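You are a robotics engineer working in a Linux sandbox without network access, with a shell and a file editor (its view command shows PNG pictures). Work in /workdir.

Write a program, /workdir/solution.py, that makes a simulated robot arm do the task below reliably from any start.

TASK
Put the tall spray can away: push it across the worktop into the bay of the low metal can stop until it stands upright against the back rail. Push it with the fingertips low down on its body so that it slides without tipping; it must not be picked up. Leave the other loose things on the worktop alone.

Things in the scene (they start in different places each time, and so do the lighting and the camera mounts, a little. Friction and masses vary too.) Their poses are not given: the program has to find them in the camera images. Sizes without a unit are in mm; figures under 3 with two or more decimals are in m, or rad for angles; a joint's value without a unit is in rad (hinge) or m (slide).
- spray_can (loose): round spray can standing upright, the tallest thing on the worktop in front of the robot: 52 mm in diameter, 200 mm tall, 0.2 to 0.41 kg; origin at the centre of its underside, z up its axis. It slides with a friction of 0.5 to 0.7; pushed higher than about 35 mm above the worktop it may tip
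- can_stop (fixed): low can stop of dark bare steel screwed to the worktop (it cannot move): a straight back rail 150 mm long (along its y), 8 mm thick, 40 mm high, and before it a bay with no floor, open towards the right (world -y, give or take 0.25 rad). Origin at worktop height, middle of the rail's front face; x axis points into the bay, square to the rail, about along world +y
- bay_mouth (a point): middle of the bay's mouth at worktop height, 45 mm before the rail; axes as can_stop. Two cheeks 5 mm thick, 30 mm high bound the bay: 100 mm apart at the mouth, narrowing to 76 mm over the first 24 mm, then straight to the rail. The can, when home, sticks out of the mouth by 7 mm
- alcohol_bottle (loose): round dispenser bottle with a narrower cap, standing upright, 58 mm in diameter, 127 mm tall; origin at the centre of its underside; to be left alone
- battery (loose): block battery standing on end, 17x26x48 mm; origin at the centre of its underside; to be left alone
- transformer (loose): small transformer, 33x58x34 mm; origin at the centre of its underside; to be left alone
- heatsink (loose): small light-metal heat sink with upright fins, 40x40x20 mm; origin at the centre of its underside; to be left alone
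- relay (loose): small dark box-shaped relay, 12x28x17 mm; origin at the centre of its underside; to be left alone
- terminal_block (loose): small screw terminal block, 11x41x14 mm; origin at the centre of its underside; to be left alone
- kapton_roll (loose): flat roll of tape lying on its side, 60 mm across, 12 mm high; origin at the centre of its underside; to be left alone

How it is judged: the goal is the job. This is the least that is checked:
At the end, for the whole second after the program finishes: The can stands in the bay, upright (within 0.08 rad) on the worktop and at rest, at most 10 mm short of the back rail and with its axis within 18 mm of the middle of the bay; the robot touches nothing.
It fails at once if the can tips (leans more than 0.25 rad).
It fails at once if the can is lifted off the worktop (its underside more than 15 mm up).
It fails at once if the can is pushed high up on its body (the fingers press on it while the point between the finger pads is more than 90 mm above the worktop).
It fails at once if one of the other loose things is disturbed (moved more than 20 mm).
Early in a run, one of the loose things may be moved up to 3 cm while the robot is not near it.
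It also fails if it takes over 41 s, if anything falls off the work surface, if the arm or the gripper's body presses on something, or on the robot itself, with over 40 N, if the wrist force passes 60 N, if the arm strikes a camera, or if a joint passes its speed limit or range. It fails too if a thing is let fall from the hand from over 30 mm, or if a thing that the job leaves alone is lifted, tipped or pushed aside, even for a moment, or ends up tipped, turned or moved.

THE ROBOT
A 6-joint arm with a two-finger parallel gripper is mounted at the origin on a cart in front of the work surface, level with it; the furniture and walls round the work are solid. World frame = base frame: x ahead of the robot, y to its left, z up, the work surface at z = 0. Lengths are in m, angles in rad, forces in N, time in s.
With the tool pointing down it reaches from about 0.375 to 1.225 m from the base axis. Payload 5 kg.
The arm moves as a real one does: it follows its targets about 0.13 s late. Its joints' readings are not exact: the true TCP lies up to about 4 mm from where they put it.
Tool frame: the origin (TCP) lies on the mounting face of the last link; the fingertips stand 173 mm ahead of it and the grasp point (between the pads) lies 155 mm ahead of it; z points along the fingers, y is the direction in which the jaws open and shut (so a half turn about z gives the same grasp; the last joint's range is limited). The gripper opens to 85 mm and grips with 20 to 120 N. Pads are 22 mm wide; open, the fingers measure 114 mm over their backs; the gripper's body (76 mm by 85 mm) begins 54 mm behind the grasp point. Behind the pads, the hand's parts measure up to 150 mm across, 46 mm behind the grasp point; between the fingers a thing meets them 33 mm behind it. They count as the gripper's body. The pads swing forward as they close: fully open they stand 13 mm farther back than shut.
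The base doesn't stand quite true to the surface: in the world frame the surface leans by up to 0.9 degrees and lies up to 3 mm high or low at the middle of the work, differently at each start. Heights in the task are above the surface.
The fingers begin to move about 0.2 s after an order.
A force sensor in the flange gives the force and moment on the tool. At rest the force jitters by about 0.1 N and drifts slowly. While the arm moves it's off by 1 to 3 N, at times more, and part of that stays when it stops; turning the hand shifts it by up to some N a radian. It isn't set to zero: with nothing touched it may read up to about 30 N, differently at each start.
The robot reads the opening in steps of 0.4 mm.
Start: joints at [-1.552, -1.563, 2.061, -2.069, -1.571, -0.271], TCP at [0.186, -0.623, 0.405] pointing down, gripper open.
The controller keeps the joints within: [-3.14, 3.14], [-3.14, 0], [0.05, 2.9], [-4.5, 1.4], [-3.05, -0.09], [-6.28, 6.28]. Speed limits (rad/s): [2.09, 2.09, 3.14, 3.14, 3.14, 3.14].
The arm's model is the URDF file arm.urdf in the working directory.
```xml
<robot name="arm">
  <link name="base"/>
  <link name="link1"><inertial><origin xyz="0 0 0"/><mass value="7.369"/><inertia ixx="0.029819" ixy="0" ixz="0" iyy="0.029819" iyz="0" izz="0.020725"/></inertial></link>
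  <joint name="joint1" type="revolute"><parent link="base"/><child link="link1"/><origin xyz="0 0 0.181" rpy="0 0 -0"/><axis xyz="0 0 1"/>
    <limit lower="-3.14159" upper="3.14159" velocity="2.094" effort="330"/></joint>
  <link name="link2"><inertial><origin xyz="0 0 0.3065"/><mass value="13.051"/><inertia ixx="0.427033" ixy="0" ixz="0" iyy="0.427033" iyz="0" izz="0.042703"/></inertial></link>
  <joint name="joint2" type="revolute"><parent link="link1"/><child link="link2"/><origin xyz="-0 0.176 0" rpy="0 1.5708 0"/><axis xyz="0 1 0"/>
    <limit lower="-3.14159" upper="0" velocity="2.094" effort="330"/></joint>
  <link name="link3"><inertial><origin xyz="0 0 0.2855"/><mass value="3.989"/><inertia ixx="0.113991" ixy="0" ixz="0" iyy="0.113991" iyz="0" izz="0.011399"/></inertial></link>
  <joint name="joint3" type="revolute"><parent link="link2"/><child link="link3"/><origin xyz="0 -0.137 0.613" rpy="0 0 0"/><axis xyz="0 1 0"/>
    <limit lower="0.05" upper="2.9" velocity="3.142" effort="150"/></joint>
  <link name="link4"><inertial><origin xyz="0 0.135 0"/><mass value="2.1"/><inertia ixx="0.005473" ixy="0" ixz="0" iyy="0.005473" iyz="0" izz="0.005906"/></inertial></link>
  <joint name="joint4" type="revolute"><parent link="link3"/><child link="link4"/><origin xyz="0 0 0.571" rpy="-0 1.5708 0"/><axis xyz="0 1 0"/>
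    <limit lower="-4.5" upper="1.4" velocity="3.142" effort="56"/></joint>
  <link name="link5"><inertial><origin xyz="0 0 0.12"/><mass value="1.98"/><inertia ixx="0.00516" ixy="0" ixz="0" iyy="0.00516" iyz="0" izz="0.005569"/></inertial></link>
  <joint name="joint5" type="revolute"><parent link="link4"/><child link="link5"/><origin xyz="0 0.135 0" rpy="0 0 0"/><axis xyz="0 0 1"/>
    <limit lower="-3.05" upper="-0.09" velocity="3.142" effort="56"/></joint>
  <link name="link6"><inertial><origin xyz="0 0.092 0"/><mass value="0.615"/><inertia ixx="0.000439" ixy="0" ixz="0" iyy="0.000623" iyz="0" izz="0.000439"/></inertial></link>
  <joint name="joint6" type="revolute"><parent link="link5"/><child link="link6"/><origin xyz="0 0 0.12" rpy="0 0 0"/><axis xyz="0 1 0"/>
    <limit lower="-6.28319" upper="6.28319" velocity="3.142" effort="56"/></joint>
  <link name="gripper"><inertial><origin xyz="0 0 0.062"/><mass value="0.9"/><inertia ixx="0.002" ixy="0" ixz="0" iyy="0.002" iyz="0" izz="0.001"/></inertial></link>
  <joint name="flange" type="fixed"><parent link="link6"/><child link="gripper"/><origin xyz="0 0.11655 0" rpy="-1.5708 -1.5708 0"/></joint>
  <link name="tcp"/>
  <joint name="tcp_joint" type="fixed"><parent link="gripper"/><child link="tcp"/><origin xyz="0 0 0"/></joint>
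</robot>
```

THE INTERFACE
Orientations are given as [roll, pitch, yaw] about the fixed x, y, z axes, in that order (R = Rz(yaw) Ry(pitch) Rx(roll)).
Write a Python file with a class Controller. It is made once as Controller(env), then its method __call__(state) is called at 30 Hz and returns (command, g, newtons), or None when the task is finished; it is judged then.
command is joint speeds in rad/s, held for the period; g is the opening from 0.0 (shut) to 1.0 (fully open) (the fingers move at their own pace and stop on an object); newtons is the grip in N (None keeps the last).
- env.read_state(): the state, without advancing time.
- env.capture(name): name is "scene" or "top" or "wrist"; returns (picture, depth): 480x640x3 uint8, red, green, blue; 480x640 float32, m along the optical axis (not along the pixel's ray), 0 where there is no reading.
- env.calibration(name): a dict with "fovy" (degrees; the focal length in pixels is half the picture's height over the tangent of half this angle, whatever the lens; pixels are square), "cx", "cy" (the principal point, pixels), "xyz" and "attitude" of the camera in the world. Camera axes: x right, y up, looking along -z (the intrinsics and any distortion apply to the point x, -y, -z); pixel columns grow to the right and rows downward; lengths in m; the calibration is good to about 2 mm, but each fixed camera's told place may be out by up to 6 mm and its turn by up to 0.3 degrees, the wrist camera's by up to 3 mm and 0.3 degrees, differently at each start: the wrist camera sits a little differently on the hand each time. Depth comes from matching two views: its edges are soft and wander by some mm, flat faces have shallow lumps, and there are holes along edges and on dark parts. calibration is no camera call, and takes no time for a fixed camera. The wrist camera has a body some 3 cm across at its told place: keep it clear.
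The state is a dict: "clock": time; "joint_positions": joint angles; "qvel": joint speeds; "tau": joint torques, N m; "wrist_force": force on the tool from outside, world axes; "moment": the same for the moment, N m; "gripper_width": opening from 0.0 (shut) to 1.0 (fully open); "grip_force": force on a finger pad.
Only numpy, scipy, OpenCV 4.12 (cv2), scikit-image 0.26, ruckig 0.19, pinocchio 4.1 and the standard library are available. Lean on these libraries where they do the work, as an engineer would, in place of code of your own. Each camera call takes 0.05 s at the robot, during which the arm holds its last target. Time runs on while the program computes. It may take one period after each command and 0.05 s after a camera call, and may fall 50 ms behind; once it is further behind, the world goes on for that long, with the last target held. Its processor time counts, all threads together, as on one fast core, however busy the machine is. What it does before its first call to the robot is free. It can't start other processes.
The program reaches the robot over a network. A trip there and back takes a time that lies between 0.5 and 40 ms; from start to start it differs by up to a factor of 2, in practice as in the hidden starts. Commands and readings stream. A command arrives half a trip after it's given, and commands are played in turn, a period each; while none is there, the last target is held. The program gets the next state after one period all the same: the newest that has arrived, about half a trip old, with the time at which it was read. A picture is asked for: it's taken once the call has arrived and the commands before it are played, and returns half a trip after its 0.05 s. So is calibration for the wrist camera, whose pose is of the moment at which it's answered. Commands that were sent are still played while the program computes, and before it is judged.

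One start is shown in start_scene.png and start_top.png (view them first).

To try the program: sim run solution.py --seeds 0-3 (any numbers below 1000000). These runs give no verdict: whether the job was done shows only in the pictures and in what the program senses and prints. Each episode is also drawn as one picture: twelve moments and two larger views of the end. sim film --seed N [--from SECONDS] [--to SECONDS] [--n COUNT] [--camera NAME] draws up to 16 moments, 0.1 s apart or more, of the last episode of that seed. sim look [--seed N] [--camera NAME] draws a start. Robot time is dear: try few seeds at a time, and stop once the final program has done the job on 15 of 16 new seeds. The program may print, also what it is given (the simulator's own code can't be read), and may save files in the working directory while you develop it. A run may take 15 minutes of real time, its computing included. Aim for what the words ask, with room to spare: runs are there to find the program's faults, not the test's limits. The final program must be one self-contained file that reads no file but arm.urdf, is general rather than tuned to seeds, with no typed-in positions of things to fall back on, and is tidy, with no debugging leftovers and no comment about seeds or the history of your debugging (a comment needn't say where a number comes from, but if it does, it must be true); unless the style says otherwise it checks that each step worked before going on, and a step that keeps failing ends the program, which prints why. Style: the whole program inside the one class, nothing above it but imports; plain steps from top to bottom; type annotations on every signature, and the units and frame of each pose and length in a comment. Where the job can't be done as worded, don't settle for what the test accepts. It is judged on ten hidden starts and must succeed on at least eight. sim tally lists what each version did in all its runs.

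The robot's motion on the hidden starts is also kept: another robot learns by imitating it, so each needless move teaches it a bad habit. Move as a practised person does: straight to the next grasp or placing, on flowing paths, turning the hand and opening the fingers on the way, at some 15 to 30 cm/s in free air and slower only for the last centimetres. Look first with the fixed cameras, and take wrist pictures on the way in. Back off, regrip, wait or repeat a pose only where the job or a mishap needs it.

View /workdir/start_scene.png

View /workdir/start_top.png

```bash
cd /workdir; ls -la; sim --help; sim run --help; nproc; python -V
```

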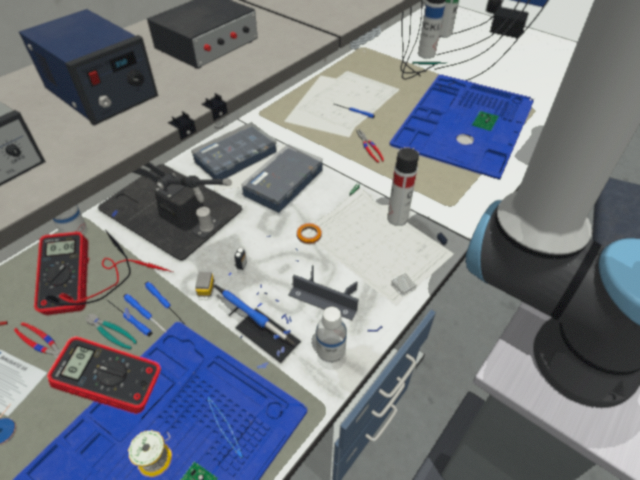

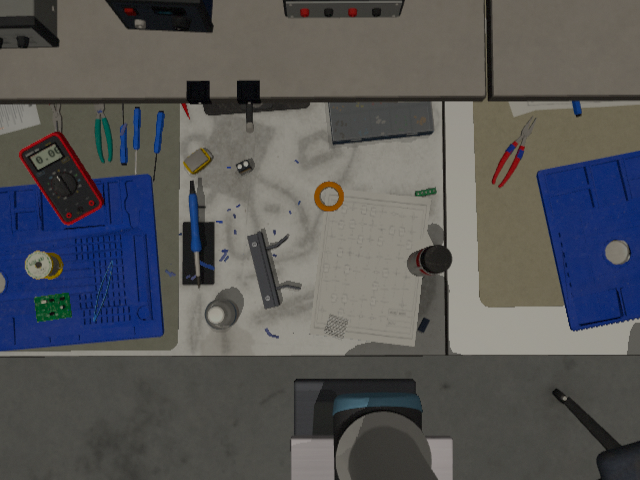

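```text
total 832
drwxr-xr-x  3 agent agent   4096 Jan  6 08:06 .
drwxr-xr-x 23 root  root    4096 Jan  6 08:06 ..
-rw-r--r--  1 agent agent   2856 Jan  1  1970 arm.urdf
drwxr-xr-x  2 agent agent   4096 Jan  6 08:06 pics
-rw-r--r--  1 agent agent 440192 Jan  1  1970 start_scene.png
-rw-r--r--  1 agent agent 391261 Jan  1  1970 start_top.png
usage: sim [-h] {run,look,film,tally} ...

positional arguments:
  {run,look,film,tally}

options:
  -h, --help            show this help message and exit
usage: sim run [-h] [--seeds SEEDS] [--film] program

positional arguments:
  program

options:
  -h, --help     show this help message and exit
  --seeds SEEDS
  --film
4
Python 3.13.15
```

```bash
cd /workdir; mkdir -p dev data; sim look --help; sim film --help; cat > dev/grab.py <<'E'
import numpy as np, pickle, time, os
class Controller:
    def __init__(s, env):
        d={}
        for n in ("top","scene","wrist"):
            d[n]=(env.capture(n), env.calibration(n))
            print(n, d[n][1])
        d['top2']=(env.capture('top'), env.calibration('top'))
        d['state']=env.read_state(); print(d['state'])
        k=len(os.listdir('/workdir/data'))
        pickle.dump(d,open(f'/workdir/data/g{k}_{os.getpid()}.pkl','wb'))
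    def __call__(s, st): return None
E
time sim run dev/grab.py --seeds 0-7; ls data pics
```

```text
usage: sim look [-h] [--seed SEED] [--camera CAMERA]

options:
  -h, --help       show this help message and exit
  --seed SEED
  --camera CAMERA
usage: sim film [-h] [--seed SEED] [--from START] [--to STOP] [--n N]
                [--camera CAMERA]

options:
  -h, --help       show this help message and exit
  --seed SEED
  --from START
  --to STOP
  --n N
  --camera CAMERA
seed 0: ran (1.52 s)
  peaks (forces smoothed over 0.04 s; joint_speed as a share of its limit): {'wrist_N': 0.04, 'joint_speed': 0.0}
  printed:
    top {'fovy': 38.81314267860598, 'cx': 314.4148116457898, 'cy': 246.10968555698975, 'xyz': array([0.47083232, 0.11473985, 1.35214699]), 'attitude': array([ 0.05477996,  0.00683471, -1.56810831])}
    scene {'fovy': 53.201928610193434, 'cx': 327.5889893054407, 'cy': 239.70196302692486, 'xyz': array([0.11065946, 0.65509151, 0.82839445]), 'attitude': array([ 0.71537443,  0.02151843, -2.54877003])}
    wrist {'fovy': 52.48965204945545, 'cx': 326.6765812579063, 'cy': 245.02265472147107, 'xyz': array([ 0.2279188 , -0.68876684,  0.37526678]), 'attitude': array([-3.04020002e-01, -1.27973225e-05, -2.85109980e+00])}
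    {'clock': 0.2167, 'joint_positions': array([-1.55200642, -1.56329842,  2.06120171, -2.06878722, -1.57080593,
           -0.27098157]), 'qvel': array([-0.00012845, -0.00011101,  0.00013713, -0.00011135, -0.00027106,
            0.00029788]), 'tau': array([-2.61196725e-01, -4.16399873e+01, -4.15549192e+01, -4.12532192e+00,
            8.76935033e-03, -2.59527052e-03]), 'wrist_force': array([ 2.88902662,  5.5199165 , -9.04050982]), 'moment': array([ 0.18924331, -0.01360288,  0.05731139]), 'grip_force': 0.0, 'gripper_width': 1.0018149882903982}
seed 1: ran (1.51 s)
  peaks (forces smoothed over 0.04 s; joint_speed as a share of its limit): {'wrist_N': 0.03, 'joint_speed': 0.0}
  printed:
    top {'fovy': 38.81314267860598, 'cx': 314.4148116457898, 'cy': 246.10968555698975, 'xyz': array([0.48696412, 0.11644285, 1.34540065]), 'attitude': array([ 0.0181414 , -0.00704537, -1.5900281 ])}
    scene {'fovy': 53.201928610193434, 'cx': 327.5889893054407, 'cy': 239.70196302692486, 'xyz': array([0.13687377, 0.68105114, 0.8280527 ]), 'attitude': array([ 0.71599706, -0.00628608, -2.49038342])}
    wrist {'fovy': 52.48965204945545, 'cx': 326.6765812579063, 'cy': 245.02265472147107, 'xyz': array([ 0.2279151 , -0.68876744,  0.37526493]), 'attitude': array([-3.04020043e-01, -1.28391308e-05, -2.85109998e+00])}
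    {'clock': 0.2083, 'joint_positions': array([-1.55200431, -1.56329653,  2.0611977 , -2.06880069, -1.57079243,
           -0.27099831]), 'qvel': array([-4.73559320e-04, -2.84005488e-04,  5.20358574e-04, -5.58711306e-04,
            9.10712951e-06, -1.29667962e-04]), 'tau': array([ 5.60826773e-01, -4.23111958e+01, -4.13537437e+01, -4.10684584e+00,
            2.92248849e-02, -1.53358522e-03]), 'wrist_force': array([ 0.61844583, -5.3112127 , -2.41800094]), 'moment': array([ 0.01673456, -0.00568124,  0.01504536]), 'grip_force': 0.0, 'gripper_width': 1.0018149882903982}
seed 2: ran (1.52 s)
  peaks (forces smoothed over 0.04 s; joint_speed as a share of its limit): {'wrist_N': 0.05, 'joint_speed': 0.0}
  printed:
    top {'fovy': 38.81314267860598, 'cx': 314.4148116457898, 'cy': 246.10968555698975, 'xyz': array([0.45290493, 0.09352085, 1.37286281]), 'attitude': array([ 0.05492881,  0.01489319, -1.60021102])}
    scene {'fovy': 53.201928610193434, 'cx': 327.5889893054407, 'cy': 239.70196302692486, 'xyz': array([0.10358339, 0.65303439, 0.83359662]), 'attitude': array([ 0.7130809 ,  0.00772512, -2.50439333])}
    wrist {'fovy': 52.48965204945545, 'cx': 326.6765812579063, 'cy': 245.02265472147107, 'xyz': array([ 0.22790713, -0.6887735 ,  0.375265  ]), 'attitude': array([-3.04019996e-01, -1.28560881e-05, -2.85109979e+00])}
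    {'clock': 0.2167, 'joint_positions': array([-1.55200706, -1.56329937,  2.06119883, -2.0688116 , -1.57079823,
           -0.2709967 ]), 'qvel': array([ 3.59275719e-04, -1.85425765e-05,  2.68468246e-04, -1.30508089e-03,
            4.78322339e-04,  5.16504723e-05]), 'tau': array([-4.51867788e-01, -4.14883574e+01, -4.16016105e+01, -4.13300852e+00,
           -1.09995317e-03, -4.61319329e-03]), 'wrist_force': array([-0.26173856, -1.77017651, -7.72727084]), 'moment': array([ 0.03450507, -0.11388418,  0.03140815]), 'grip_force': 0.0, 'gripper_width': 1.0018149882903982}
seed 3: ran (1.51 s)
  peaks (forces smoothed over 0.04 s; joint_speed as a share of its limit): {'wrist_N': 0.04, 'joint_speed': 0.0}
  printed:
    top {'fovy': 38.81314267860598, 'cx': 314.4148116457898, 'cy': 246.10968555698975, 'xyz': array([0.45142521, 0.10148405, 1.36522019]), 'attitude': array([ 0.05313791,  0.00745028, -1.58324176])}
    scene {'fovy': 53.201928610193434, 'cx': 327.5889893054407, 'cy': 239.70196302692486, 'xyz': array([0.10296879, 0.6697783 , 0.82763024]), 'attitude': array([ 7.24803783e-01, -1.04604175e-03, -2.48284201e+00])}
    wrist {'fovy': 52.48965204945545, 'cx': 326.6765812579063, 'cy': 245.02265472147107, 'xyz': array([ 0.22791495, -0.68876805,  0.37526533]), 'attitude': array([-3.04019949e-01, -1.28505207e-05, -2.85109986e+00])}
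    {'clock': 0.2083, 'joint_positions': array([-1.55199854, -1.56330497,  2.06120027, -2.06880329, -1.57080846,
           -0.27099403]), 'qvel': array([ 5.54137127e-04,  1.48805593e-04, -1.08948041e-04, -5.02463499e-04,
            6.23596963e-06, -1.29516677e-04]), 'tau': array([-7.53037409e-01, -4.19513956e+01, -4.14537802e+01, -4.11343855e+00,
           -2.36477349e-02,  2.42661328e-03]), 'wrist_force': array([2.45269913, 0.10129949, 0.62791434]), 'moment': array([-0.00702343, -0.03075599,  0.01627136]), 'grip_force': 0.0, 'gripper_width': 1.0018149882903982}
seed 4: ran (1.51 s)
  peaks (forces smoothed over 0.04 s; joint_speed as a share of its limit): {'wrist_N': 0.02, 'joint_speed': 0.0}
  printed:
    top {'fovy': 38.81314267860598, 'cx': 314.4148116457898, 'cy': 246.10968555698975, 'xyz': array([0.48427982, 0.11709836, 1.34490816]), 'attitude': array([ 0.0486936 , -0.00958971, -1.60367128])}
    scene {'fovy': 53.201928610193434, 'cx': 327.5889893054407, 'cy': 239.70196302692486, 'xyz': array([0.12930312, 0.68641942, 0.85037305]), 'attitude': array([ 0.71503035, -0.01481406, -2.50807736])}
    wrist {'fovy': 52.48965204945545, 'cx': 326.6765812579063, 'cy': 245.02265472147107, 'xyz': array([ 0.22791644, -0.68876608,  0.37526458]), 'attitude': array([-3.04019906e-01, -1.27801793e-05, -2.85109983e+00])}
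    {'clock': 0.2083, 'joint_positions': array([-1.55199679, -1.56330818,  2.06119697, -2.06880166, -1.57079242,
           -0.27100613]), 'qvel': array([ 0.0002316 , -0.00038565, -0.0003301 , -0.00042292,  0.00021987,
            0.00052794]), 'tau': array([ 4.68470433e-01, -4.24499180e+01, -4.13097449e+01, -4.10498117e+00,
            2.08921169e-02,  5.53195542e-03]), 'wrist_force': array([-6.45361408, -0.36197961, -1.91810415]), 'moment': array([-0.03364699,  0.19136556,  0.0491339 ]), 'grip_force': 0.0, 'gripper_width': 1.0018149882903982}
seed 5: ran (1.51 s)
  peaks (forces smoothed over 0.04 s; joint_speed as a share of its limit): {'wrist_N': 0.04, 'joint_speed': 0.0}
  printed:
    top {'fovy': 38.81314267860598, 'cx': 314.4148116457898, 'cy': 246.10968555698975, 'xyz': array([0.44725052, 0.09605743, 1.37059626]), 'attitude': array([ 0.06282502,  0.01026218, -1.59067995])}
    scene {'fovy': 53.201928610193434, 'cx': 327.5889893054407, 'cy': 239.70196302692486, 'xyz': array([0.11757511, 0.67900822, 0.82895282]), 'attitude': array([ 0.74262307,  0.01519945, -2.49383577])}
    wrist {'fovy': 52.48965204945545, 'cx': 326.6765812579063, 'cy': 245.02265472147107, 'xyz': array([ 0.22790933, -0.688773  ,  0.37526599]), 'attitude': array([-3.04020094e-01, -1.27653113e-05, -2.85109956e+00])}
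    {'clock': 0.2083, 'joint_positions': array([-1.55201783, -1.56330686,  2.06120009, -2.06879417, -1.57079968,
           -0.27099296]), 'qvel': array([ 0.00030239, -0.00013009,  0.00040381, -0.00029927, -0.00018626,
            0.00014216]), 'tau': array([-4.16164319e-01, -4.13001171e+01, -4.16588380e+01, -4.13129243e+00,
            1.43381681e-03, -1.44090518e-03]), 'wrist_force': array([ 0.94752585, -6.38783353, -1.02957084]), 'moment': array([-0.43079893, -0.03140528, -0.20010488]), 'grip_force': 0.0, 'gripper_width': 1.0018149882903982}
seed 6: ran (1.51 s)
  peaks (forces smoothed over 0.04 s; joint_speed as a share of its limit): {'wrist_N': 0.03, 'joint_speed': 0.0}
  printed:
    top {'fovy': 38.81314267860598, 'cx': 314.4148116457898, 'cy': 246.10968555698975, 'xyz': array([0.4693385 , 0.09142083, 1.375502  ]), 'attitude': array([ 0.03970183,  0.00615889, -1.54694965])}
    scene {'fovy': 53.201928610193434, 'cx': 327.5889893054407, 'cy': 239.70196302692486, 'xyz': array([0.13727325, 0.68764101, 0.85454772]), 'attitude': array([ 0.72023354,  0.00842779, -2.53065434])}
    wrist {'fovy': 52.48965204945545, 'cx': 326.6765812579063, 'cy': 245.02265472147107, 'xyz': array([ 0.22791541, -0.68876704,  0.3752647 ]), 'attitude': array([-3.04019956e-01, -1.27292998e-05, -2.85109971e+00])}
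    {'clock': 0.2083, 'joint_positions': array([-1.55199272, -1.56329628,  2.06119331, -2.06878761, -1.57080361,
           -0.27101143]), 'qvel': array([ 0.00083204,  0.00010399,  0.00070151, -0.00048738, -0.00027732,
           -0.00014717]), 'tau': array([ 3.73790119e-01, -4.20580311e+01, -4.14233892e+01, -4.11391955e+00,
            2.72920231e-02,  3.27972786e-03]), 'wrist_force': array([-2.58503289,  7.43417066,  1.02537366]), 'moment': array([ 0.22589693,  0.1064323 , -0.20145998]), 'grip_force': 0.0, 'gripper_width': 1.0018149882903982}
seed 7: ran (1.51 s)
  peaks (forces smoothed over 0.04 s; joint_speed as a share of its limit): {'wrist_N': 0.03, 'joint_speed': 0.0}
  printed:
    top {'fovy': 38.81314267860598, 'cx': 314.4148116457898, 'cy': 246.10968555698975, 'xyz': array([0.462143  , 0.10791471, 1.34262959]), 'attitude': array([ 0.0438311 , -0.01454325, -1.58674918])}
    scene {'fovy': 53.201928610193434, 'cx': 327.5889893054407, 'cy': 239.70196302692486, 'xyz': array([0.09074546, 0.65865848, 0.82305603]), 'attitude': array([ 0.75282825,  0.02147344, -2.49505871])}
    wrist {'fovy': 52.48965204945545, 'cx': 326.6765812579063, 'cy': 245.02265472147107, 'xyz': array([ 0.22791384, -0.6887646 ,  0.37526163]), 'attitude': array([-3.04019881e-01, -1.28450630e-05, -2.85109974e+00])}
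    {'clock': 0.2083, 'joint_positions': array([-1.55199457, -1.56329233,  2.06119814, -2.06879761, -1.57080516,
           -0.27099812]), 'qvel': array([-0.000783  , -0.00049805, -0.00111231,  0.00040024, -0.00207432,
           -0.00046851]), 'tau': array([-6.93398327e-01, -4.13598501e+01, -4.16370991e+01, -4.13286321e+00,
           -1.27332515e-02,  4.30475290e-03]), 'wrist_force': array([ 1.47142568, -5.17992182,  0.58164739]), 'moment': array([-0.11710264, -0.04164735, -0.04175973]), 'grip_force': 0.0, 'gripper_width': 1.0018149882903982}
8 run
data:
g0_920.pkl
g1_925.pkl
g2_921.pkl
g3_922.pkl
g4_959.pkl
g5_956.pkl
g6_962.pkl
g7_965.pkl

pics:

real	0m13.737s
user	0m0.023s
sys	0m0.004s
```

```bash
cd /workdir; cat > dev/v.py <<'E'
import numpy as np, pickle, glob, cv2
from scipy.spatial.transform import Rotation as Rot
def cloud(depth, c):
    f=240/np.tan(np.radians(c['fovy'])/2)
    v,u=np.mgrid[:480,:640]
    P=np.stack([(u-c['cx'])/f*depth, -(v-c['cy'])/f*depth, -depth],-1)
    return P@Rot.from_euler('xyz',c['attitude']).as_matrix().T+c['xyz']
files=sorted(glob.glob('data/g*.pkl'))
if __name__=='__main__':
    A=[];B=[];S=[]
    for f in files:
        d=pickle.load(open(f,'rb'))
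        (im,dp),c=d['top']
        P=cloud(dp,c)
        h=cv2.applyColorMap(np.clip((P[...,2]+.015)/.07*255,0,255).astype('u1'),cv2.COLORMAP_TURBO); h[dp==0]=0
        A.append(im[60:400,120:560,::-1]);B.append(h[60:400,120:560])
        S.append(d['scene'][0][0][80:400,130:570,::-1])
    cv2.imwrite('dev/a.png',np.vstack([np.hstack(A[:4]),np.hstack(B[:4]),np.hstack(A[4:]),np.hstack(B[4:])]))
    cv2.imwrite('dev/b.png',np.vstack([np.hstack(S[:4]),np.hstack(S[4:])]))
    cv2.imwrite('dev/c.png',d['wrist'][0][0][...,::-1])
E
python dev/v.py; ls -R . | head -40
```

View /workdir/dev/a.png

View /workdir/dev/b.png

View /workdir/dev/c.png

```text
.:
arm.urdf
data
dev
pics
start_scene.png
start_top.png

./data:
g0_920.pkl
g1_925.pkl
g2_921.pkl
g3_922.pkl
g4_959.pkl
g5_956.pkl
g6_962.pkl
g7_965.pkl

./dev:
a.png
b.png
c.png
grab.py
v.py

./pics:
```

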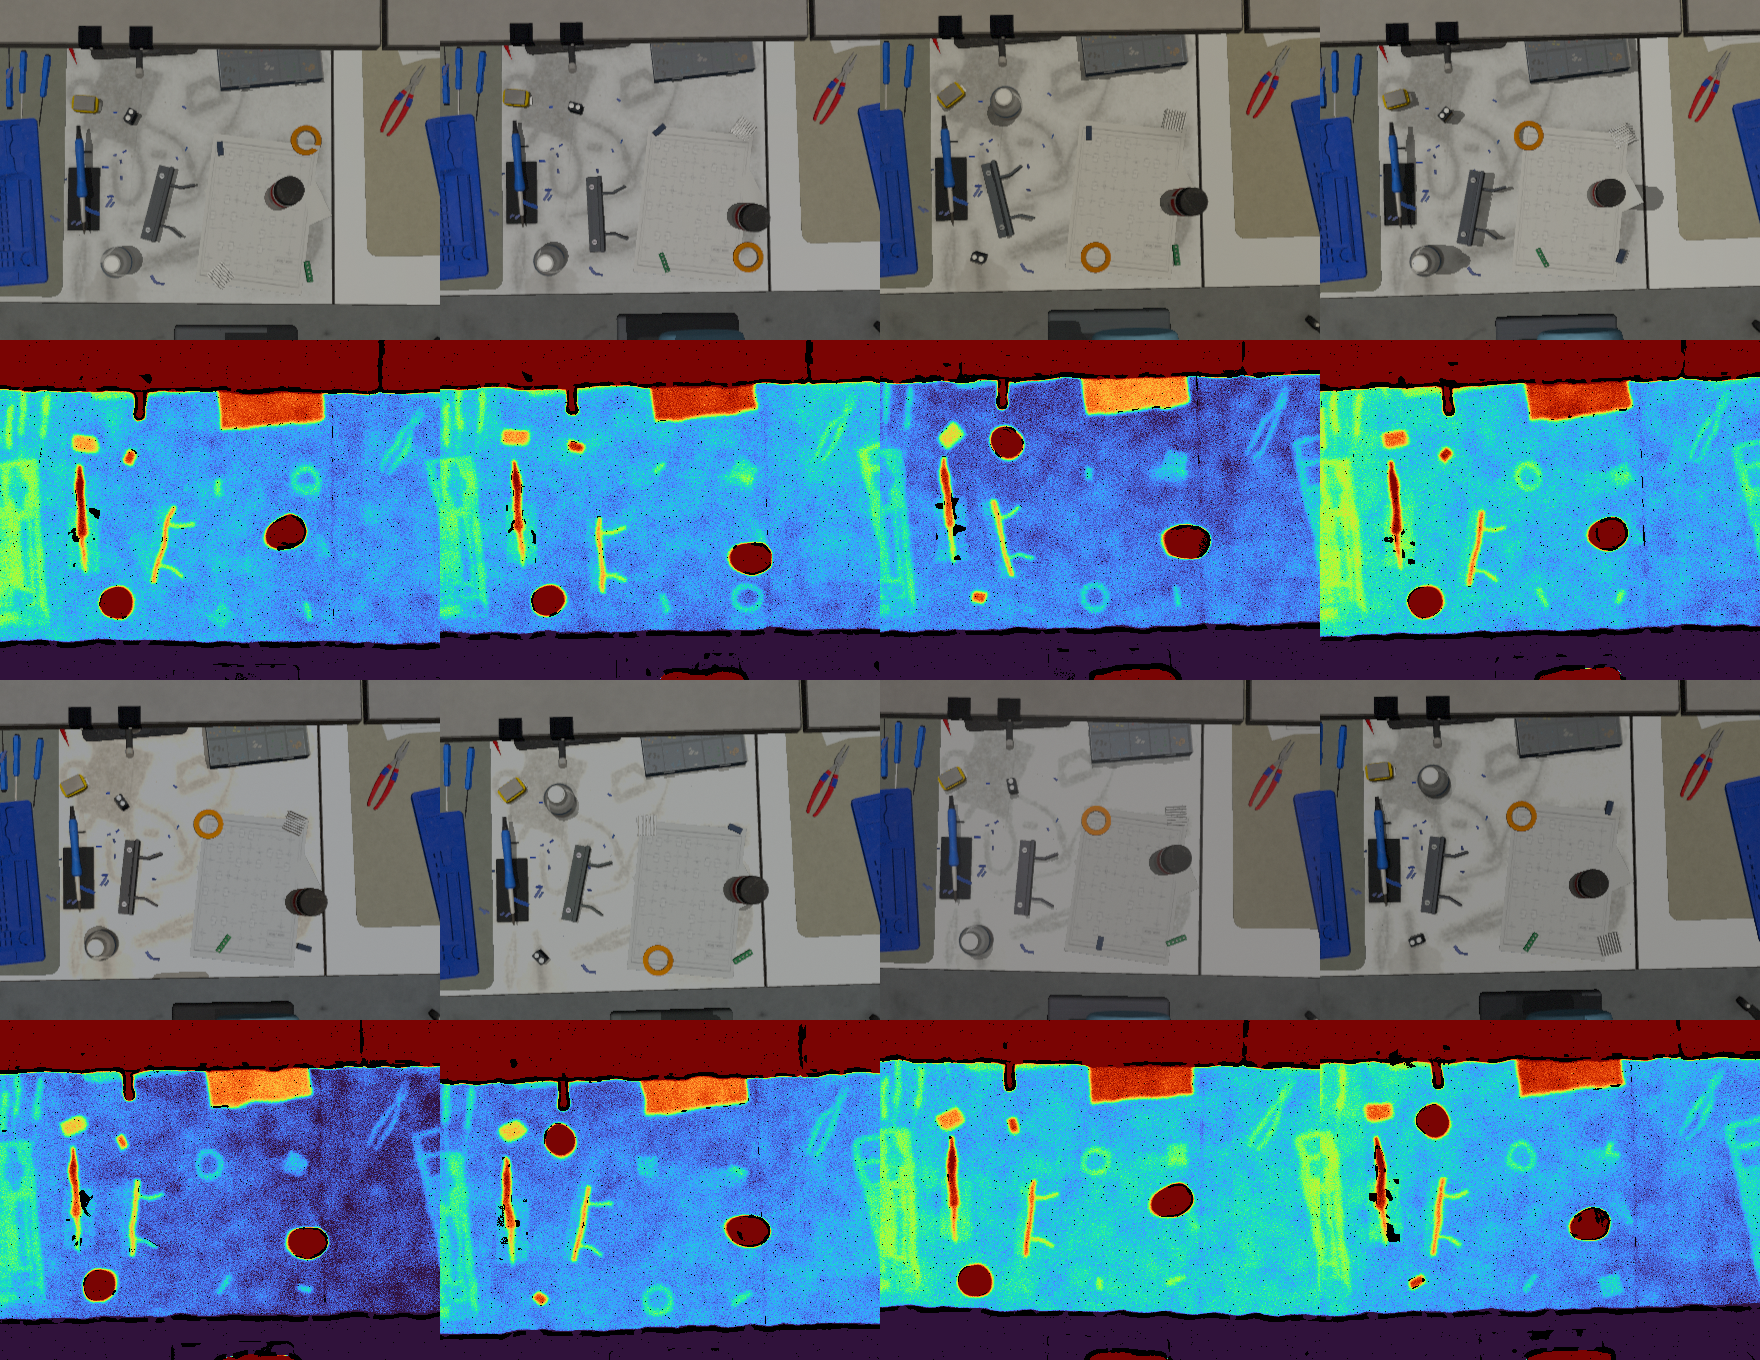

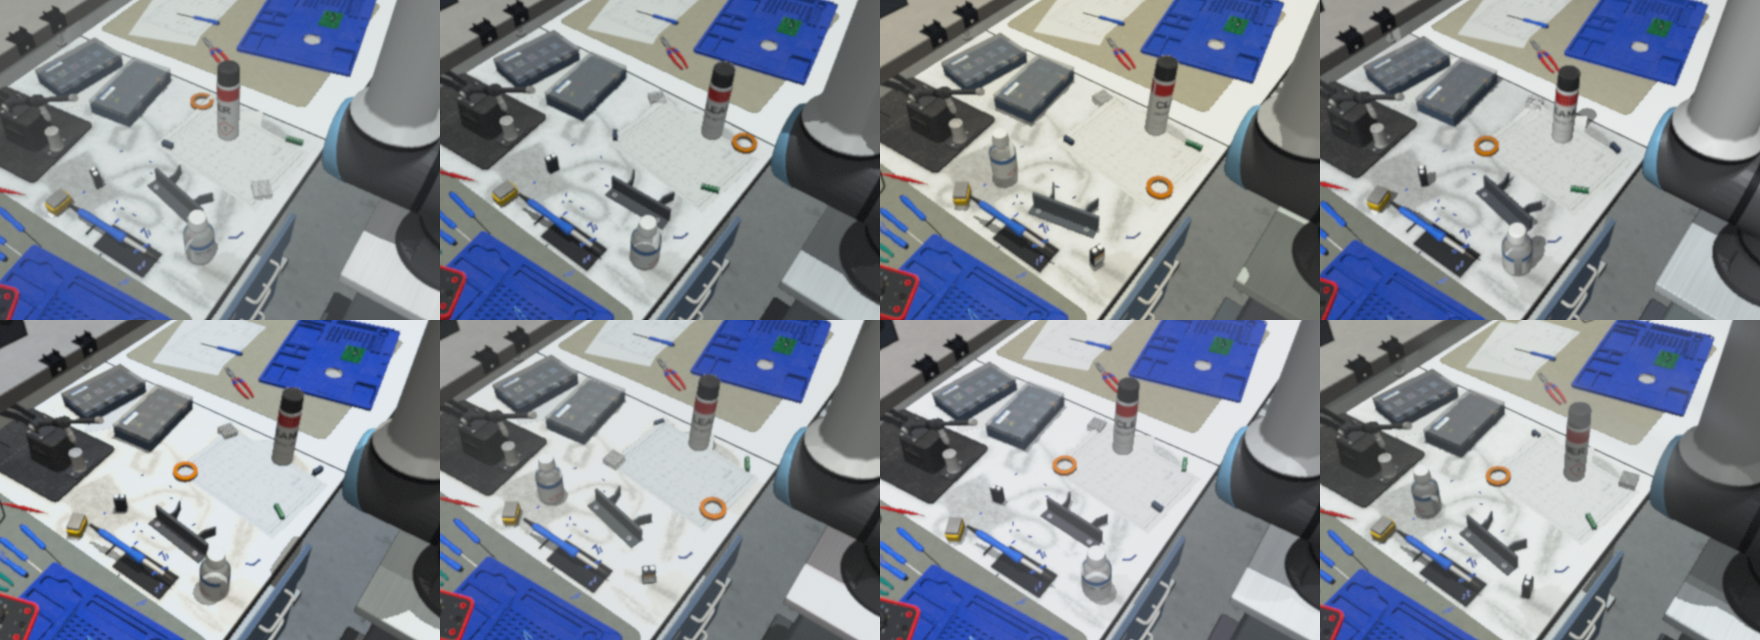

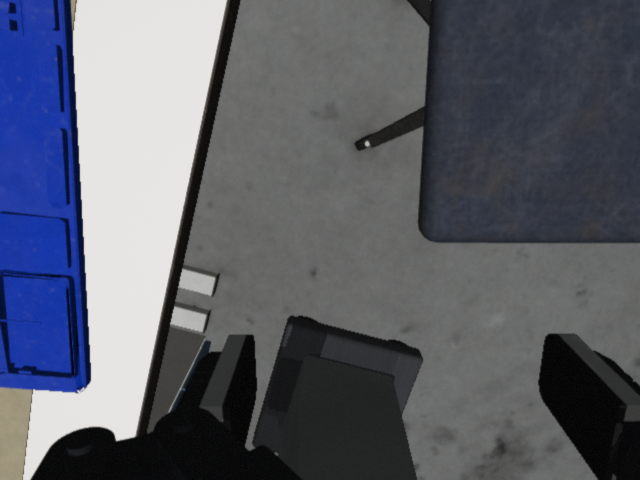

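```bash
cd /workdir; cat > dev/v2.py <<'E'
import sys; sys.path.insert(0,'dev')
from v import *
import pinocchio as pin
np.set_printoptions(precision=4,suppress=True)
m=pin.buildModelFromUrdf('arm.urdf'); D=m.createData(); fid=m.getFrameId('tcp')
for f in files:
    d=pickle.load(open(f,'rb'))
    pin.framesForwardKinematics(m,D,d['state']['joint_positions']); T=D.oMf[fid]
    c=d['wrist'][1]
    if f==files[0]:
        print(T); print(T.rotation.T@(c['xyz']-T.translation)); print(T.rotation.T@Rot.from_euler('xyz',c['attitude']).as_matrix())
    (im,dp),c=d['top']; P=cloud(dp,c)
    k=(dp>0)&(P[...,2]>.17)&(P[...,2]<.22)&(P[...,0]>.35)&(P[...,0]<.72)&(abs(P[...,1])<.4)
    print(f,np.median(P[k],0))
# ortho map
out=[]
for f in files[:2]:
    d=pickle.load(open(f,'rb'))
    H=np.full((500,700),-1.)
    for n in('top','scene'):
        (im,dp),c=d[n]; P=cloud(dp,c)[dp>0]
        i=((1.2-P[:,0])/.003).astype(int); j=((.9-P[:,1])/.003).astype(int)
        k=(i>=0)&(i<500)&(j>=0)&(j<700); np.maximum.at(H,(i[k],j[k]),P[k,2])
    h=cv2.applyColorMap(np.clip((H+.02)/.5*255,0,255).astype('u1'),cv2.COLORMAP_TURBO); h[H==-1]=0
    for x in np.arange(0,1.2,.2): cv2.line(h,(0,int((1.2-x)/.003)),(700,int((1.2-x)/.003)),(255,255,255)); cv2.putText(h,f'{x:.1f}',(0,int((1.2-x)/.003)),0,.5,(255,255,255))
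    for y in np.arange(-1,.9,.2): cv2.line(h,(int((.9-y)/.003),0),(int((.9-y)/.003),500),(255,255,255));cv2.putText(h,f'{y:.1f}',(int((.9-y)/.003),490),0,.5,(255,255,255))
    out.append(h)
cv2.imwrite('dev/a.png',np.hstack(out))
(im,dp),c=d['wrist']; P=(cloud(dp,c)-T.translation)@T.rotation
print(dp[dp>0].min()); print(P[345,240],P[345,560],dp[345,240])
cv2.imwrite('dev/b.png',np.hstack([cv2.resize(d['top'][0][0][210:330,240:340,::-1],None,fx=8,fy=8,interpolation=cv2.INTER_CUBIC)]))
E
python dev/v2.py; sim look --seed 0; ls . pics
```

View /workdir/dev/a.png

View /workdir/dev/b.png

```text
  R =
    0.285737    -0.958308  -1.1615e-05
   -0.958308    -0.285737 -8.14695e-05
  7.4754e-05  3.44096e-05           -1
  p = 0.185735  -0.6229  0.40474

[ 0.0752 -0.0216  0.0295]
[[ 0.0007  0.9541  0.2994]
 [ 1.     -0.0007 -0.0002]
 [ 0.      0.2994 -0.9541]]
data/g0_920.pkl [ 0.5264 -0.0367  0.1962]
data/g1_925.pkl [ 0.4565 -0.0933  0.1968]
data/g2_921.pkl [ 0.4789 -0.0869  0.1925]
data/g3_922.pkl [ 0.5014 -0.0552  0.1989]
data/g4_959.pkl [ 0.457  -0.0919  0.1885]
data/g5_956.pkl [ 0.4941 -0.0922  0.1956]
data/g6_962.pkl [ 0.5317 -0.0747  0.2013]
data/g7_965.pkl [ 0.4783 -0.0379  0.195 ]
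0.07705047
[ 0.0099 -0.045   0.1471] [0.0086 0.0429 0.1495] 0.13177858
picture: /workdir/pics/look_1.png
.:
arm.urdf
data
dev
pics
start_scene.png
start_top.png

pics:
look_1.png
```

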